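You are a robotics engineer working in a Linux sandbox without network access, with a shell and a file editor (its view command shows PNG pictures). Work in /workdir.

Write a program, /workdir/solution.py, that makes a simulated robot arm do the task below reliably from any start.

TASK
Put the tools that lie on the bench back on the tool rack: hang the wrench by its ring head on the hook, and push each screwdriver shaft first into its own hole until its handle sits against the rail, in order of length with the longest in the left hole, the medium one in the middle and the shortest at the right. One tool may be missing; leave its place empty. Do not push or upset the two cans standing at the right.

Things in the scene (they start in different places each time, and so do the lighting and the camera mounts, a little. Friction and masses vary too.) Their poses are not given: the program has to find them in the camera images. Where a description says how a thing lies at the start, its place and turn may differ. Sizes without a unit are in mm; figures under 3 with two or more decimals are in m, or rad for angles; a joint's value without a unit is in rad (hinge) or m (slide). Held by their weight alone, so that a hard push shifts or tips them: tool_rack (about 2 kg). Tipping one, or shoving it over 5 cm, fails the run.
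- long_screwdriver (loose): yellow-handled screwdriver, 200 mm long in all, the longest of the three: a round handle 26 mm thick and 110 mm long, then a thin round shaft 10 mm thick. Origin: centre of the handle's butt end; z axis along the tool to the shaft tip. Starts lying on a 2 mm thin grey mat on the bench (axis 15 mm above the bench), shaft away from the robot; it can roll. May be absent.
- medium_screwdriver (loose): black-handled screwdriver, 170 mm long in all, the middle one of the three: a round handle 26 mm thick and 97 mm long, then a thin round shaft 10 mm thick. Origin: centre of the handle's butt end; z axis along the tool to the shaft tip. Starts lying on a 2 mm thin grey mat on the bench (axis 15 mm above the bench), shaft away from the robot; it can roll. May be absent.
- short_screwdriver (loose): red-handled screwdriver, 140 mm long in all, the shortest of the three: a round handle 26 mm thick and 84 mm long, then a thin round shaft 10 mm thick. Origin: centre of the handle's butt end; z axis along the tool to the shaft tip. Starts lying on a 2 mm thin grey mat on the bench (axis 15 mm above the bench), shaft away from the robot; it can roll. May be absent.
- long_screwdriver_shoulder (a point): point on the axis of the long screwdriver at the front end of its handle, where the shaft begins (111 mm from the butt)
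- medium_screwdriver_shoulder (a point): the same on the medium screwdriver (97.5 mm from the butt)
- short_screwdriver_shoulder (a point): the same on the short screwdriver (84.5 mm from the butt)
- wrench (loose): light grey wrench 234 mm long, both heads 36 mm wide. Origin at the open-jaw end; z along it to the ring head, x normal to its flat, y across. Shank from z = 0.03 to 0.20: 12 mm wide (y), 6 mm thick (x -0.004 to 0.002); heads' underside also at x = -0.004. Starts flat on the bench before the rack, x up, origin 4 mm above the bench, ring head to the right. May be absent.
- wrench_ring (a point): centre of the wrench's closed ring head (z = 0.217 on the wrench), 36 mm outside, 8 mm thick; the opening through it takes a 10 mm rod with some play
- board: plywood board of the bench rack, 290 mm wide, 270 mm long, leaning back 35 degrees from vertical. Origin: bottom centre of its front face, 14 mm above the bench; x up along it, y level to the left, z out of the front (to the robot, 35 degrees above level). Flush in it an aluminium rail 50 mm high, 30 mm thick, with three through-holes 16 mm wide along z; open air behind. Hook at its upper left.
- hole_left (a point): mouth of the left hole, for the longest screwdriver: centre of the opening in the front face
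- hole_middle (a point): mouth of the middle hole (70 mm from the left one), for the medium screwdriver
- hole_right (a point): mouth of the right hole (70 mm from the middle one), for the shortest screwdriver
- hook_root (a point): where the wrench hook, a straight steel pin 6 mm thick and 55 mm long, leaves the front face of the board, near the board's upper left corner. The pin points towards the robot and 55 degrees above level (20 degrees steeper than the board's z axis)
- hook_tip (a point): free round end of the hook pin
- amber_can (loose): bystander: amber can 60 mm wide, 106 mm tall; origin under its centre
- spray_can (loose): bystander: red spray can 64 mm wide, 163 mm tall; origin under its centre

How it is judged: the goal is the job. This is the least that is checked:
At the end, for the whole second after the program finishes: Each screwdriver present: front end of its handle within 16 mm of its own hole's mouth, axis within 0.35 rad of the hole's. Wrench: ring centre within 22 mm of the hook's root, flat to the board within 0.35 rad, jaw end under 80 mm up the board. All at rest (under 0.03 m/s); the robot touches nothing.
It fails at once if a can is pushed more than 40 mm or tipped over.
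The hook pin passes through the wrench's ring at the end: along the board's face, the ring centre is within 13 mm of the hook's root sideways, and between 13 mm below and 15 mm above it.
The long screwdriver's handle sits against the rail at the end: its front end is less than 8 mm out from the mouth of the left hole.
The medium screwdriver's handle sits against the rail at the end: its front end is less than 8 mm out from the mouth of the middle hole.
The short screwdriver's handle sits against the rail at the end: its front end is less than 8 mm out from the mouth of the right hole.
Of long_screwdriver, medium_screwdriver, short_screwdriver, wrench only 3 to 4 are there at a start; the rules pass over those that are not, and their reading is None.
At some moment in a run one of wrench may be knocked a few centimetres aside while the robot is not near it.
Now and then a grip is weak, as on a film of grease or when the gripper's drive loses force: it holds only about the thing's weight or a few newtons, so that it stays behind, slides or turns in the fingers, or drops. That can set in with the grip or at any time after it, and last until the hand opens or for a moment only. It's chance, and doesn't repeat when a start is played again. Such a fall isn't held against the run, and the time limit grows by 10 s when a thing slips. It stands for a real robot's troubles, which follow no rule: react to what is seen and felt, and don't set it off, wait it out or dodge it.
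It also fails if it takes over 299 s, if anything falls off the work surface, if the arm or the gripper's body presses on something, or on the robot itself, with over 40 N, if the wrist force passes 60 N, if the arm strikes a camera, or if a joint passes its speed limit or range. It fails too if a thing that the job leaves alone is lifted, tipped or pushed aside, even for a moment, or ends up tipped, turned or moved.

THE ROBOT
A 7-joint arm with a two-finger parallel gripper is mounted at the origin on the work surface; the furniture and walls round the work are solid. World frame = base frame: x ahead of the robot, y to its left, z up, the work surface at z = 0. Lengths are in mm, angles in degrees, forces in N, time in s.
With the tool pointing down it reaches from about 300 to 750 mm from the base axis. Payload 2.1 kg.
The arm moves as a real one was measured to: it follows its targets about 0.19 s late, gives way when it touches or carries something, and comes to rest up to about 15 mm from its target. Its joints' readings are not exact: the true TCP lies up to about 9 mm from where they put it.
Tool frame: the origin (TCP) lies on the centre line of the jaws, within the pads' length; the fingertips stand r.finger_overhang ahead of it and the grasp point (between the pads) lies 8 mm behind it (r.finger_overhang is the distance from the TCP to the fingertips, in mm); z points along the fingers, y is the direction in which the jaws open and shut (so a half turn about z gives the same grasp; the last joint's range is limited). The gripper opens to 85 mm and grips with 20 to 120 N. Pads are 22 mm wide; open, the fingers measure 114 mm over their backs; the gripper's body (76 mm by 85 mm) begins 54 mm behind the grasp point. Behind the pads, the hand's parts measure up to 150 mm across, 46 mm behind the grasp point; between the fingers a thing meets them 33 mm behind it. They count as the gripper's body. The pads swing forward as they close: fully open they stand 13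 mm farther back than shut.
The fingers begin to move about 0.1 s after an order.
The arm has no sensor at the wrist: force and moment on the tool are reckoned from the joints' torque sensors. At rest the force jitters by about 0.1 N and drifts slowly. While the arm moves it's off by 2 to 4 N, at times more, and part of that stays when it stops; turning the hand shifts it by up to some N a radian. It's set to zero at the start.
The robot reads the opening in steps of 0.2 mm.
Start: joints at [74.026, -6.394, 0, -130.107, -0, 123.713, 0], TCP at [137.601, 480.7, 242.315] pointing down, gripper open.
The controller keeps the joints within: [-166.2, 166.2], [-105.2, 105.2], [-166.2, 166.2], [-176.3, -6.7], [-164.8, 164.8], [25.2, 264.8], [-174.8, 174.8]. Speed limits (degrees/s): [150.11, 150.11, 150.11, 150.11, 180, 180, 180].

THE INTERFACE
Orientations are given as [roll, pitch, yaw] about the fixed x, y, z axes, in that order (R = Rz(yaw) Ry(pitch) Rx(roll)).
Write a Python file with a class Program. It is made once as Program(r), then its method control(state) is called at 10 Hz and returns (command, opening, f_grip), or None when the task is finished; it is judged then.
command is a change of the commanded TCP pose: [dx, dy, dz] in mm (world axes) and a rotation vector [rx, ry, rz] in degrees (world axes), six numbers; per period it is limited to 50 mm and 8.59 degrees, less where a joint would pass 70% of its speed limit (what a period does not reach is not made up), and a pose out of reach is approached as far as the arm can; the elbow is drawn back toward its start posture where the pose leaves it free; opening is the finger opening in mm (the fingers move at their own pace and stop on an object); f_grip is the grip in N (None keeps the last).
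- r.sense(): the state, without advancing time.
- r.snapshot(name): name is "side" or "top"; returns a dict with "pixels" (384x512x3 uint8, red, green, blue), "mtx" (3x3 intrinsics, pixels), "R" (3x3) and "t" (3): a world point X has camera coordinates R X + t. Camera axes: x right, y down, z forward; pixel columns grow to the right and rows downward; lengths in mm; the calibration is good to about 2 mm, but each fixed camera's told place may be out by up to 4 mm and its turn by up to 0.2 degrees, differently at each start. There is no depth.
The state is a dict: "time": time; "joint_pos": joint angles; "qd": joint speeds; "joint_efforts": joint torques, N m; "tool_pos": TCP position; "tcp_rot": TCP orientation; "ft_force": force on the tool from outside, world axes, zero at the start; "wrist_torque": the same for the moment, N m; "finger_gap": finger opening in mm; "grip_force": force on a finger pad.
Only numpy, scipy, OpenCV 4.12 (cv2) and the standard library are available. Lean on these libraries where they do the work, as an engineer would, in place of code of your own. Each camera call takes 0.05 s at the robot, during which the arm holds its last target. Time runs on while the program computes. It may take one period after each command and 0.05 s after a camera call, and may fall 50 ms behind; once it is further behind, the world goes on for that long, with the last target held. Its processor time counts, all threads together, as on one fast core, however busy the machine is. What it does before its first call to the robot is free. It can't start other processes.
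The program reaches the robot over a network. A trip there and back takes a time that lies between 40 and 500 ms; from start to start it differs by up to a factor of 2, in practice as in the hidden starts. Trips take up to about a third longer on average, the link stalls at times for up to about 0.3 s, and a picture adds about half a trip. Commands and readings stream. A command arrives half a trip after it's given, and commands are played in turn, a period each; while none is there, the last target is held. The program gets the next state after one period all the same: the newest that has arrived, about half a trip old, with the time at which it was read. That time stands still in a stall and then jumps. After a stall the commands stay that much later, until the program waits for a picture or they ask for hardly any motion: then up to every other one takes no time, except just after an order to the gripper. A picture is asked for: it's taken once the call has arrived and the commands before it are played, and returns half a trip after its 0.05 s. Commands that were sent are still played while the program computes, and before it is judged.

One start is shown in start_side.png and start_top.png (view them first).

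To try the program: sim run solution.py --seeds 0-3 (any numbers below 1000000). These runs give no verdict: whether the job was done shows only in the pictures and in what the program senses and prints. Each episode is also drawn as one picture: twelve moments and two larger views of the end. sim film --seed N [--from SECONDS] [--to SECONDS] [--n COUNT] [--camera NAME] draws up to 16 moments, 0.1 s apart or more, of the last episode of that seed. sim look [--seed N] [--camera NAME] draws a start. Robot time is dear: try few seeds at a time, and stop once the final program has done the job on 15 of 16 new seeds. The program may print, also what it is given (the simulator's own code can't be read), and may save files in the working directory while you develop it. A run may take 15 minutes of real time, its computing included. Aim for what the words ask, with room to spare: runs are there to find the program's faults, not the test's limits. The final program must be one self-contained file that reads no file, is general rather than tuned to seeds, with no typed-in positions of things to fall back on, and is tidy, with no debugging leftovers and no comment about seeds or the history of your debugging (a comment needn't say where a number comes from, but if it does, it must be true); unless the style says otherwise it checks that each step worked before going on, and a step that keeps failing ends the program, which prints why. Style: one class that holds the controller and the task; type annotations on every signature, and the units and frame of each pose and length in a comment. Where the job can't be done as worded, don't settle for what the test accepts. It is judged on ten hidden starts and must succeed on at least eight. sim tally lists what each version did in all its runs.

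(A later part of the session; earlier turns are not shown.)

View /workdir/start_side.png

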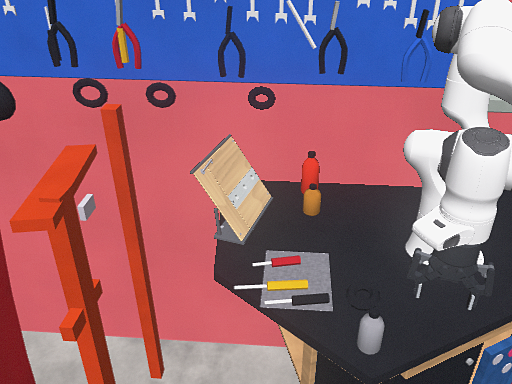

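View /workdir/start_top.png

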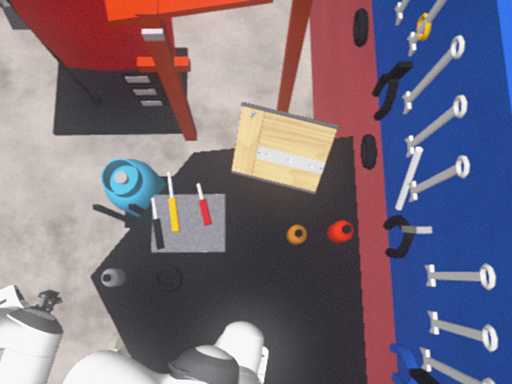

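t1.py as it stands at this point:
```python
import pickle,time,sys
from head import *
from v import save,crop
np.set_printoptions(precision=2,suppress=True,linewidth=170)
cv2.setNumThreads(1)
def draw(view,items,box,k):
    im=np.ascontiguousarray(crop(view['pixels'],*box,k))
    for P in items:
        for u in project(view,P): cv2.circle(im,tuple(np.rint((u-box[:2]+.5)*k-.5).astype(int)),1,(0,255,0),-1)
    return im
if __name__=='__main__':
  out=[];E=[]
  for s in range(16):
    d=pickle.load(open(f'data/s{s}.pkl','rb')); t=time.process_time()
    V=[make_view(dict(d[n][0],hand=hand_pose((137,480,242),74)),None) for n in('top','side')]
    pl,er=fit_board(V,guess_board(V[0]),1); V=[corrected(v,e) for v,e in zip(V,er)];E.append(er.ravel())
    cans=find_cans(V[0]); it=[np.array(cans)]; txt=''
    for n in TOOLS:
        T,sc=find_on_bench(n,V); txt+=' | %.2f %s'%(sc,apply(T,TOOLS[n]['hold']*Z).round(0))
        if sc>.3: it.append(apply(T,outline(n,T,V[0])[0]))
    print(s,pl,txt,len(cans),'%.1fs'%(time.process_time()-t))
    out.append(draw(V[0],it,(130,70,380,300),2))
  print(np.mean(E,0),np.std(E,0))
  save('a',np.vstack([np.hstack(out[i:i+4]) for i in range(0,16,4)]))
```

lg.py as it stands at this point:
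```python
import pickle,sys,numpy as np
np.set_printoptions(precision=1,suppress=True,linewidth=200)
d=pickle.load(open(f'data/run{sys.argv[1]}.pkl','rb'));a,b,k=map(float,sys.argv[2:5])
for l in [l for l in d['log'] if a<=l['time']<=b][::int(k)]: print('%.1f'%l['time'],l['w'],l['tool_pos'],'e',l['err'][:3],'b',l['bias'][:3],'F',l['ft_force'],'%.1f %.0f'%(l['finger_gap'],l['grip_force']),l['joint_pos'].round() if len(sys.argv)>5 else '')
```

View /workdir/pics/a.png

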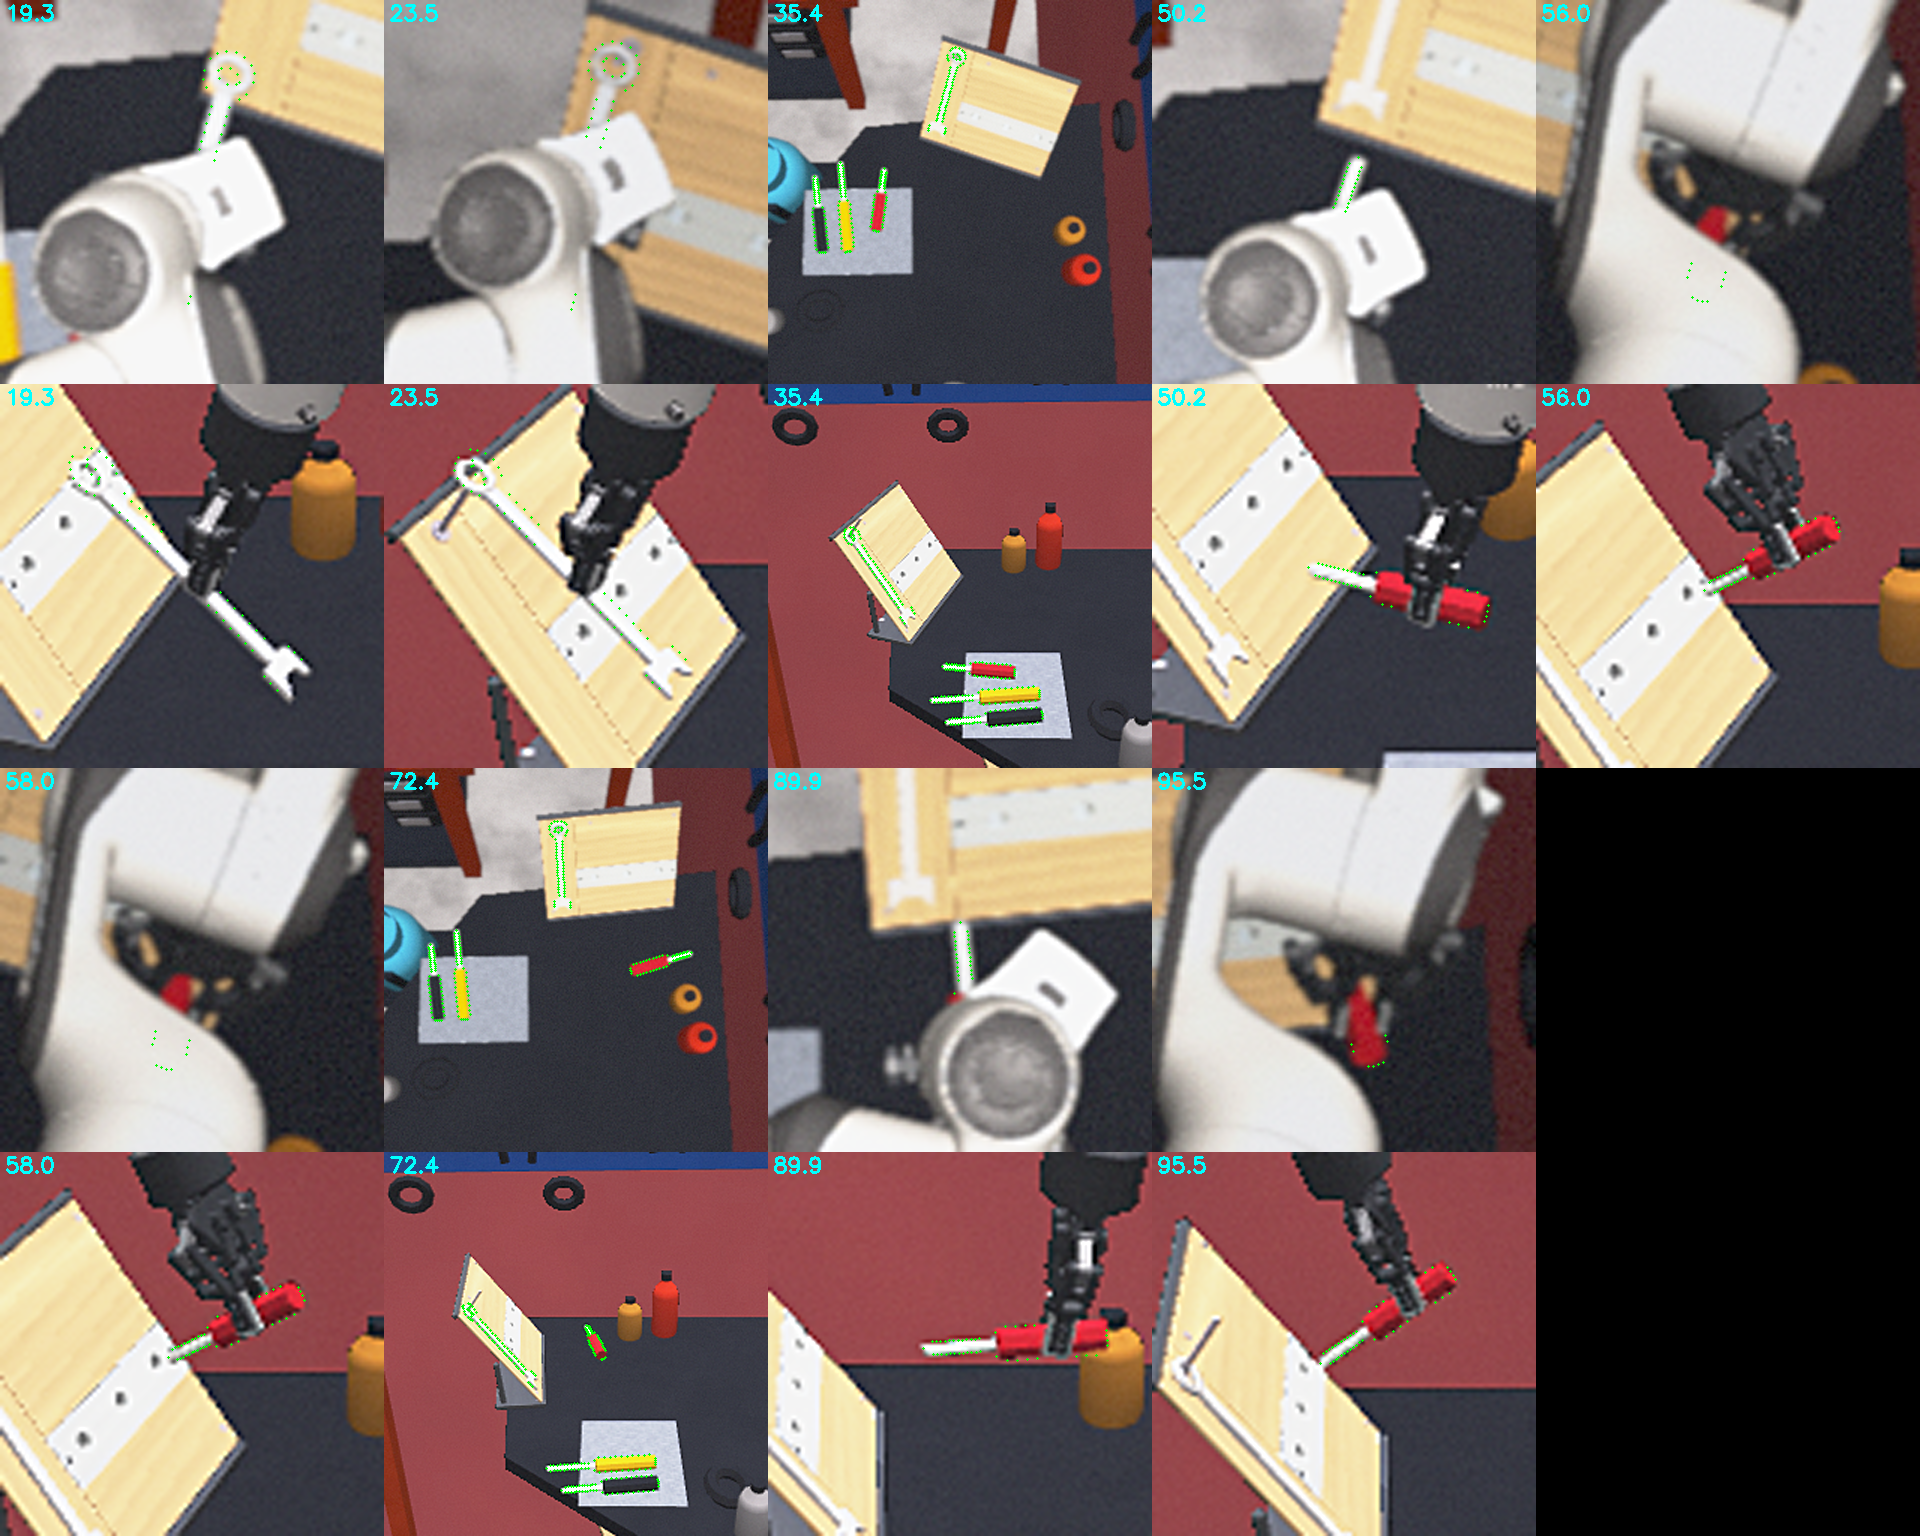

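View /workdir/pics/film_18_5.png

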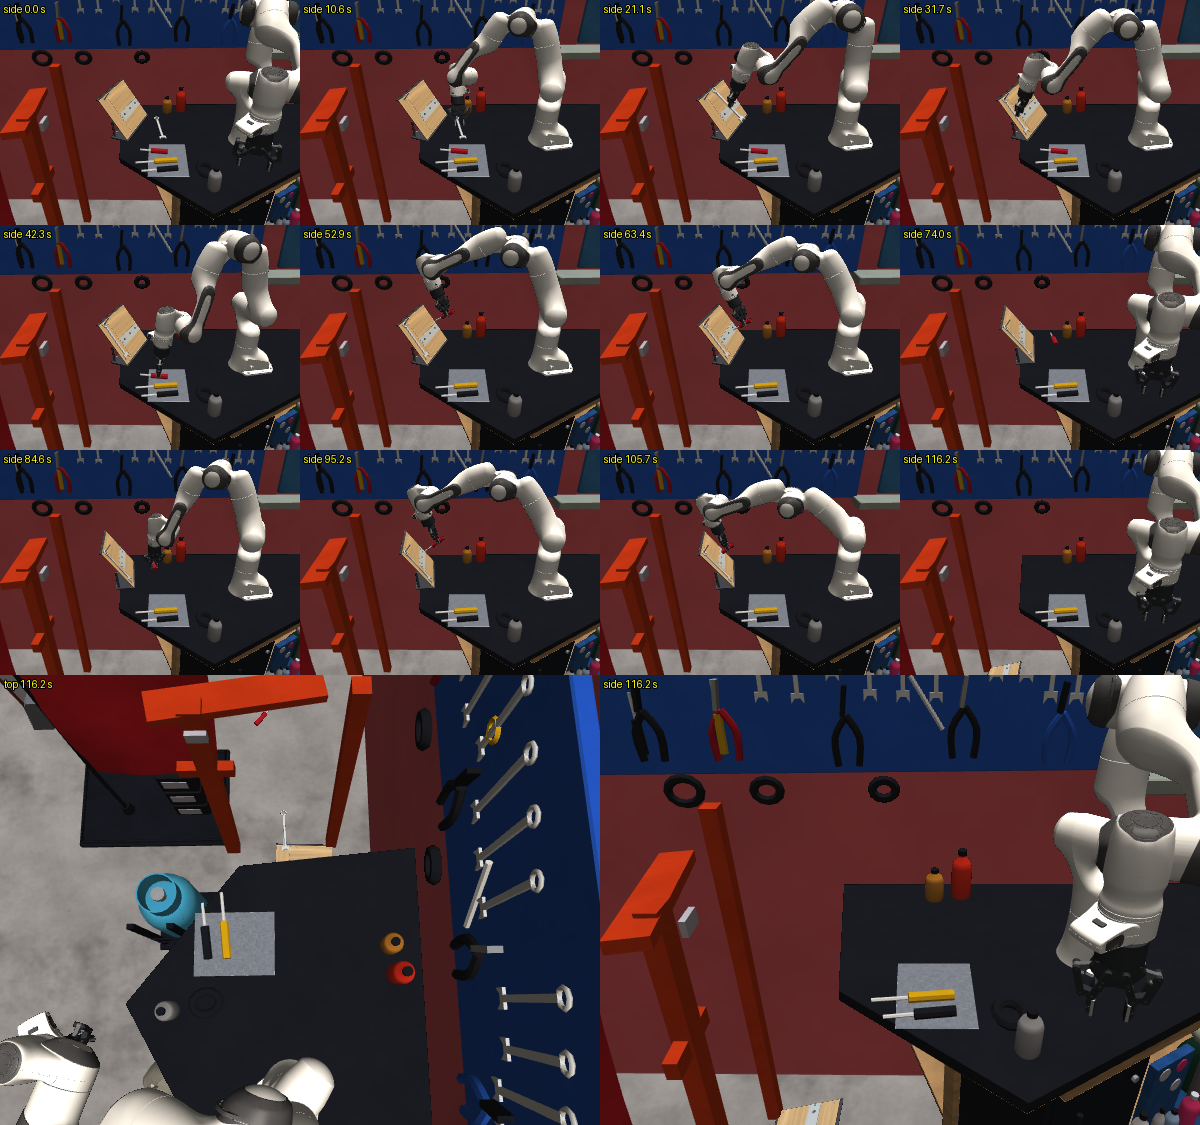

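```bash
cd /workdir; cat > an.py <<'E'
from t1 import *
d=pickle.load(open(f'data/run5.pkl','rb'));out=[]
Ls=[L for L in d['looks'] if 'prior' in L]
for L in Ls:
    (n,T),=L['tools'].items();held=np.linalg.inv(L['v'][0]['hand'])@T
    if 57<L['t']<59 or L['t']>95:
        B=np.linalg.inv(L['board'])
        for l in d['log']:
            p=apply(B@l['hand']@held,TOOLS[n]['lead']*Z)-HOLES[n]
            if L['t']<l['time']<L['t']+10 and -9<p[2]<14: print('%.1f'%l['time'],p,B[:3,:3]@l['ft_force'],B[:3,:3]@l['wrist_torque'])
for i,k in[(1,1),(1,0),(2,0),(2,1),(4,1),(6,1)]:
    L=Ls[i];v=L['v'][k];(n,T),=L['tools'].items();c=np.rint(project(v,apply(T,(TOOLS[n]['lead']-30)*Z))).astype(int)
    box=(c[0]-26,c[1]-26,c[0]+26,c[1]+26);a=np.linspace(0,6.3,16)
    out.append(draw(v,[apply(T,outline(n,T,v)[0]),apply(L['board'],HOLES['short screwdriver']+8*np.c_[np.cos(a),np.sin(a),0*a]),apply(L['board'],HOOK_ROOT+np.linspace(0,55,6)[:,None]*HOOK_AXIS)],box,12))
save('a',np.vstack([np.hstack(out[:3]),np.hstack(out[3:])]))
E
python3 an.py; python3 lg.py 5 47 50 1
```

View /workdir/pics/a.png

```text
60.0 [-0.94  0.02 13.9 ] [ 1.58  0.23 -3.25] [-0.48 -1.44 -0.48]
60.1 [-0.73  0.18 13.03] [ 1.49  0.09 -3.84] [-0.55 -1.62 -0.42]
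60.1 [-0.52  0.26 12.44] [ 1.6   0.03 -3.91] [-0.55 -1.62 -0.41]
60.2 [-0.15  0.3  11.77] [ 1.85 -0.65 -3.4 ] [-0.45 -1.5  -0.24]
60.4 [ 0.27  0.25 11.03] [ 1.3  -1.1  -2.99] [-0.34 -1.39  0.01]
60.5 [ 0.59  0.15 10.14] [ 0.68 -0.99 -3.21] [-0.36 -1.49  0.08]
60.5 [0.75 0.04 9.14] [ 0.62 -1.19 -3.47] [-0.43 -1.61  0.14]
60.7 [ 0.73 -0.1   7.83] [ 0.15 -1.11 -3.93] [-0.5  -1.78  0.18]
60.7 [ 0.64 -0.15  7.2 ] [ 0.17 -0.73 -4.51] [-0.61 -1.96  0.09]
60.9 [ 0.25 -0.28  5.28] [ 1.1  -0.64 -4.1 ] [-0.55 -1.73 -0.12]
61.0 [-0.06 -0.3   4.04] [ 1.11 -1.23 -3.42] [-0.39 -1.54  0.07]
61.1 [-0.34 -0.28  2.82] [ 1.07 -1.52 -3.39] [-0.38 -1.53  0.14]
61.1 [-0.53 -0.21  1.73] [ 1.95 -1.08 -3.78] [-0.47 -1.58 -0.13]
61.2 [-0.63 -0.12  0.56] [ 2.2  -1.15 -3.43] [-0.38 -1.45 -0.14]
61.4 [-0.59 -0.02 -0.7 ] [ 1.7  -0.94 -3.55] [-0.43 -1.52 -0.12]
61.5 [-0.47  0.08 -1.76] [ 1.56 -1.19 -3.6 ] [-0.42 -1.55 -0.03]
61.5 [-0.27  0.13 -2.92] [ 0.92 -0.79 -4.29] [-0.58 -1.84 -0.05]
61.6 [-0.05  0.16 -4.09] [ 1.66 -1.02 -3.63] [-0.45 -1.55 -0.08]
61.8 [-0.3   0.15 -4.23] [ 1.17 -1.04 -2.24] [-0.41 -1.25  0.02]
61.9 [-0.2   0.13 -4.26] [ 1.47 -1.59 -1.99] [-0.41 -1.19  0.16]
62.0 [-0.24  0.11 -4.29] [ 1.27 -1.11 -1.75] [-0.49 -1.16  0.04]
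62.0 [-0.35  0.1  -4.33] [ 1.31 -1.38 -0.95] [-0.41 -0.95  0.14]
62.1 [-0.4   0.07 -4.36] [ 1.05 -1.01 -0.57] [-0.47 -0.91  0.09]
62.2 [-0.44  0.06 -4.39] [ 1.02 -0.58 -0.11] [-0.51 -0.79 -0.05]
62.4 [-0.23  0.01 -4.87] [ 1.22 -0.49  0.05] [-0.48 -0.74 -0.09]
62.5 [ 0.21 -0.07 -5.77] [ 1.84 -0.82  0.3 ] [-0.44 -0.67 -0.04]
62.5 [ 0.64 -0.19 -6.89] [ 2.15 -0.91  0.94] [-0.32 -0.44 -0.07]
62.6 [ 0.9  -0.29 -8.06] [ 1.69 -1.18  0.63] [-0.37 -0.58  0.1 ]
97.0 [ 0.39 -1.33 13.97] [ 0.09 -1.21 -3.24] [-0.43 -1.43  0.28]
97.1 [ 0.49 -0.88 13.78] [ 0.65 -1.   -3.33] [-0.46 -1.45  0.12]
97.2 [ 0.57 -0.55 13.63] [ 1.16 -0.99 -3.42] [-0.48 -1.47  0.02]
97.3 [ 0.68 -0.2  13.46] [ 1.19 -1.17 -2.8 ] [-0.37 -1.28  0.06]
97.4 [ 0.76  0.01 13.34] [ 1.34 -0.8  -2.84] [-0.38 -1.27 -0.05]
97.5 [ 0.78  0.06 13.31] [ 1.44 -0.83 -2.83] [-0.37 -1.27 -0.08]
97.6 [ 0.87  0.24 13.17] [ 1.41 -0.89 -2.68] [-0.35 -1.22 -0.05]
97.7 [ 0.84  0.26 13.13] [ 1.27 -0.85 -2.52] [-0.32 -1.16 -0.04]
97.8 [ 0.88  0.37 13.  ] [ 1.05 -1.02 -2.43] [-0.3  -1.14  0.02]
97.9 [ 0.98  0.65 12.77] [ 1.2  -0.82 -2.45] [-0.31 -1.13 -0.05]
98.0 [ 1.1   0.95 12.54] [ 0.83 -1.22 -2.33] [-0.28 -1.14  0.16]
98.0 [ 1.1   0.95 12.54] [ 0.83 -1.22 -2.33] [-0.28 -1.14  0.16]
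98.0 [ 1.1   0.95 12.54] [ 0.83 -1.22 -2.33] [-0.28 -1.14  0.16]
98.3 [ 0.66  1.56 11.34] [ 0.78 -1.41 -2.96] [-0.37 -1.33  0.23]
98.4 [ 0.06  1.58 10.87] [ 0.7  -1.27 -3.02] [-0.39 -1.33  0.15]
98.5 [-0.52  1.55 10.4 ] [ 1.06 -1.21 -3.14] [-0.41 -1.35  0.06]
98.6 [-0.92  1.55 10.11] [ 1.03 -1.09 -3.33] [-0.46 -1.43  0.08]
98.7 [-1.21  1.54  9.86] [ 1.52 -1.1  -3.18] [-0.42 -1.35 -0.03]
98.8 [-1.37  1.53  9.72] [ 1.4  -0.72 -3.03] [-0.42 -1.33 -0.13]
98.9 [-1.58  1.54  9.59] [ 1.52 -1.25 -3.2 ] [-0.43 -1.37  0.03]
99.0 [-1.7   1.54  9.55] [ 1.5  -1.3  -3.19] [-0.41 -1.36  0.05]
99.1 [-1.79  1.54  9.52] [ 1.35 -1.3  -3.19] [-0.43 -1.39  0.06]
99.2 [-1.81  1.56  9.51] [ 1.42 -1.19 -3.22] [-0.44 -1.39  0.04]
99.3 [-1.7   1.48  9.42] [ 1.51 -1.16 -3.13] [-0.41 -1.36  0.01]
99.4 [-1.19  1.11  9.06] [ 1.64 -1.48 -2.84] [-0.36 -1.28  0.1 ]
99.5 [-0.54  0.57  8.52] [ 0.88 -1.23 -3.51] [-0.48 -1.51  0.13]
99.6 [0.02 0.06 7.98] [ 1.34 -0.86 -4.08] [-0.59 -1.66 -0.05]
99.7 [ 0.71 -0.64  7.23] [ 1.14 -0.36 -3.64] [-0.53 -1.52 -0.16]
99.8 [ 1.27 -1.24  6.54] [ 0.77 -0.05 -3.45] [-0.52 -1.49 -0.21]
99.9 [ 1.69 -1.73  5.87] [ 1.21 -0.34 -3.39] [-0.51 -1.46 -0.22]
100.0 [ 1.92 -2.1   5.03] [ 1.6  -0.72 -3.56] [-0.49 -1.48 -0.14]
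100.1 [ 1.8  -2.42  4.02] [ 2.2  -0.67 -3.94] [-0.59 -1.6  -0.27]
100.2 [ 1.18 -2.63  2.94] [ 1.88 -1.01 -3.28] [-0.44 -1.39 -0.13]
100.3 [ 0.42 -2.59  2.27] [ 0.77 -1.54 -3.28] [-0.4  -1.4   0.22]
100.4 [-0.29 -2.31  1.82] [ 1.3  -1.43 -3.05] [-0.39 -1.31  0.11]
100.5 [-0.9  -1.82  1.44] [ 1.48 -1.12 -2.55] [-0.32 -1.17 -0.01]
100.6 [-1.12 -1.45  1.2 ] [ 1.46 -1.16 -2.55] [-0.32 -1.16 -0.01]
100.7 [-1.31 -0.93  0.91] [ 1.51 -1.   -2.24] [-0.26 -1.07 -0.05]
100.8 [-1.4  -0.41  0.65] [ 1.2  -1.44 -1.95] [-0.2  -0.98  0.14]
100.9 [-1.34 -0.    0.41] [ 0.52 -1.89 -2.11] [-0.2  -1.05  0.41]
101.0 [-1.01  0.31  0.05] [ 0.2  -2.18 -2.45] [-0.24 -1.16  0.54]
101.1 [-0.47  0.51 -0.45] [ 0.08 -1.66 -2.22] [-0.24 -1.13  0.42]
101.2 [-0.04  0.55 -0.86] [-0.01 -1.4  -2.61] [-0.3  -1.24  0.36]
101.3 [ 0.41  0.48 -1.32] [ 0.55 -1.83 -2.9 ] [-0.41 -1.31  0.42]
101.3 [ 0.41  0.48 -1.32] [ 0.55 -1.83 -2.9 ] [-0.41 -1.31  0.42]
101.5 [ 1.3  -0.05 -2.37] [ 0.55 -1.87 -1.21] [-0.26 -0.89  0.41]
101.6 [ 1.73 -0.46 -3.24] [ 0.73 -2.09 -1.08] [-0.24 -0.88  0.51]
101.7 [ 2.08 -0.88 -4.22] [ 1.18 -2.26 -1.8 ] [-0.32 -1.04  0.45]
101.8 [ 2.42 -1.44 -5.61] [ 0.81 -2.43 -1.79] [-0.27 -1.02  0.53]
101.9 [ 2.25 -1.69 -7.1 ] [ 0.14 -1.61 -2.32] [-0.26 -1.15  0.4 ]
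102.0 [ 1.15 -1.43 -8.59] [-0.15 -1.07 -2.25] [-0.24 -1.1   0.24]
47.0 pick/wait [450.2 113.6  13.1] e [-5.3 -1.7  0.8] b [6.3 2.8 0. ] F [ 1.8 -1.3  0.7] 23.8 70 
47.1 pick/wait [450.2 113.6  13.1] e [-5.3 -1.7  0.8] b [6.3 2.8 0. ] F [ 1.9 -1.3  0.7] 23.8 70 
47.3 pick/wait [450.2 113.6  13.1] e [-5.3 -1.7  0.8] b [6.3 2.8 0. ] F [ 1.8 -1.3  0.7] 23.8 70 
47.3 pick/move [450.2 113.6  13.1] e [-5.3 -2.1 -0.3] b [6.3 2.8 0. ] F [ 1.9 -1.3  0.7] 23.8 70 
47.5 pick/move [450.2 113.6  13.1] e [-5.3 -2.1 -0.3] b [6.3 2.8 0. ] F [ 1.9 -1.2  0.7] 23.8 70 
47.5 pick/move [450.2 113.6  13.1] e [-5.3 -2.1 -0.3] b [6.3 2.8 0. ] F [ 1.9 -1.4  0.8] 23.8 69 
47.7 pick/move [450.2 113.6  13.1] e [-5.3 -2.1 -0.3] b [6.3 2.8 0. ] F [ 2.  -1.4 -0.3] 25.5 11 
47.8 pick/move [450.2 113.6  13.1] e [-5.3 -2.1  1.1] b [6.3 2.8 0. ] F [ 2.  -1.6 -0.1] 25.7 7 
47.9 pick/move [450.6 113.7  13.6] e [-5.7 -2.3  4.2] b [6.3 2.8 0. ] F [ 1.8 -1.  -1.3] 25.7 7 
48.0 pick/move [452.  114.2  16.3] e [-7.1 -2.7  6.7] b [6.3 2.8 0. ] F [ 1.4 -1.1 -0.9] 24.4 42 
48.0 pick/move [453.1 114.5  20.6] e [-8.2 -3.   8.8] b [6.3 2.8 0. ] F [ 2.  -1.4 -1.1] 23.6 69 
48.2 pick/move [454.3 114.7  27.9] e [-9.4 -3.1  8.5] b [6.3 2.8 0. ] F [ 1.7 -1.5 -1.7] 23.6 69 
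48.2 pick/move [455.3 114.9  34.2] e [-10.4  -3.2   8.9] b [6.3 2.8 0. ] F [ 2.5 -1.7 -1.3] 23.6 69 
48.4 insert/move [456.5 115.1  42.7] e [-11.6  -3.3   6.4] b [6.3 2.8 0. ] F [ 1.8 -1.8  0.1] 23.6 69 
48.5 insert/move [457.3 115.4  48.4] e [-12.3  -3.5   5.3] b [6.3 2.8 0. ] F [ 2.2 -1.7 -0.5] 23.6 69 
48.5 insert/move [457.6 115.6  51.6] e [-12.6  -3.7   4.7] b [6.3 2.8 0. ] F [ 0.9 -1.6 -1. ] 23.6 69 
48.6 insert/move [457.5 115.5  53. ] e [-12.5  -3.6   3.6] b [6.3 2.8 0. ] F [ 1.  -1.1 -1. ] 23.6 69 
48.7 insert/move [457.4 113.8  54.1] e [-12.2  -4.8   4.5] b [6.3 2.8 0. ] F [ 1.4 -0.7 -1.1] 23.6 69 
48.8 insert/move [458.1 109.6  56.6] e [-12.2  -8.2   7.7] b [6.3 2.8 0. ] F [ 1.7 -0.1 -0.8] 23.6 69 
48.9 insert/move [460.2  99.6  62.7] e [-13.2  -8.9   9.5] b [6.3 2.8 0. ] F [ 2.3 -1.6 -0.7] 23.6 69 
49.0 insert/move [463.2  85.   72.2] e [-14.7  -7.4   9.4] b [6.3 2.8 0. ] F [ 2.  -0.5 -1.4] 23.6 69 
49.1 insert/move [465.5  70.9  82. ] e [-15.7  -8.   10. ] b [6.3 2.8 0. ] F [ 3.  -0.2 -0.9] 23.6 69 
49.2 insert/move [467.6  54.1  94.5] e [-16.2  -5.6   8. ] b [6.3 2.8 0. ] F [ 2.1 -1.6 -0.4] 23.6 69 
49.4 insert/move [468.7  40.  105.4] e [-15.9  -5.4   6.9] b [6.3 2.8 0. ] F [ 2.2 -2.1 -0.4] 23.6 69 
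49.5 insert/measure_held/come_to_rest [469.2  28.3 114.8] e [-15.1  -5.7   6.1] b [6.3 2.8 0. ] F [ 1.1 -1.9 -0.2] 23.6 69 
49.6 insert/measure_held/come_to_rest [469.   19.5 122.2] e [-14.   -5.7   4.9] b [6.3 2.8 0. ] F [ 1.6 -1.8 -0.6] 23.6 69 
49.6 insert/measure_held/come_to_rest [468.4  15.5 125.8] e [-13.   -6.4   4.8] b [6.3 2.8 0. ] F [ 0.8 -1.  -0.4] 23.6 69 
49.8 insert/measure_held/come_to_rest [467.7  13.9 126.9] e [-12.1  -5.    3.9] b [6.3 2.8 0. ] F [ 1.5 -1.7  1.1] 23.6 69 
49.9 insert/measure_held/come_to_rest [466.9  13.7 126.5] e [-11.3  -4.7   4.4] b [6.3 2.8 0. ] F [ 1.4 -2.3  1.1] 23.6 69 
49.9 insert/measure_held/come_to_rest [466.4  14.  126.1] e [-10.8  -5.1   4.8] b [6.3 2.8 0. ] F [ 1.5 -1.6  1.5] 23.6 69
```

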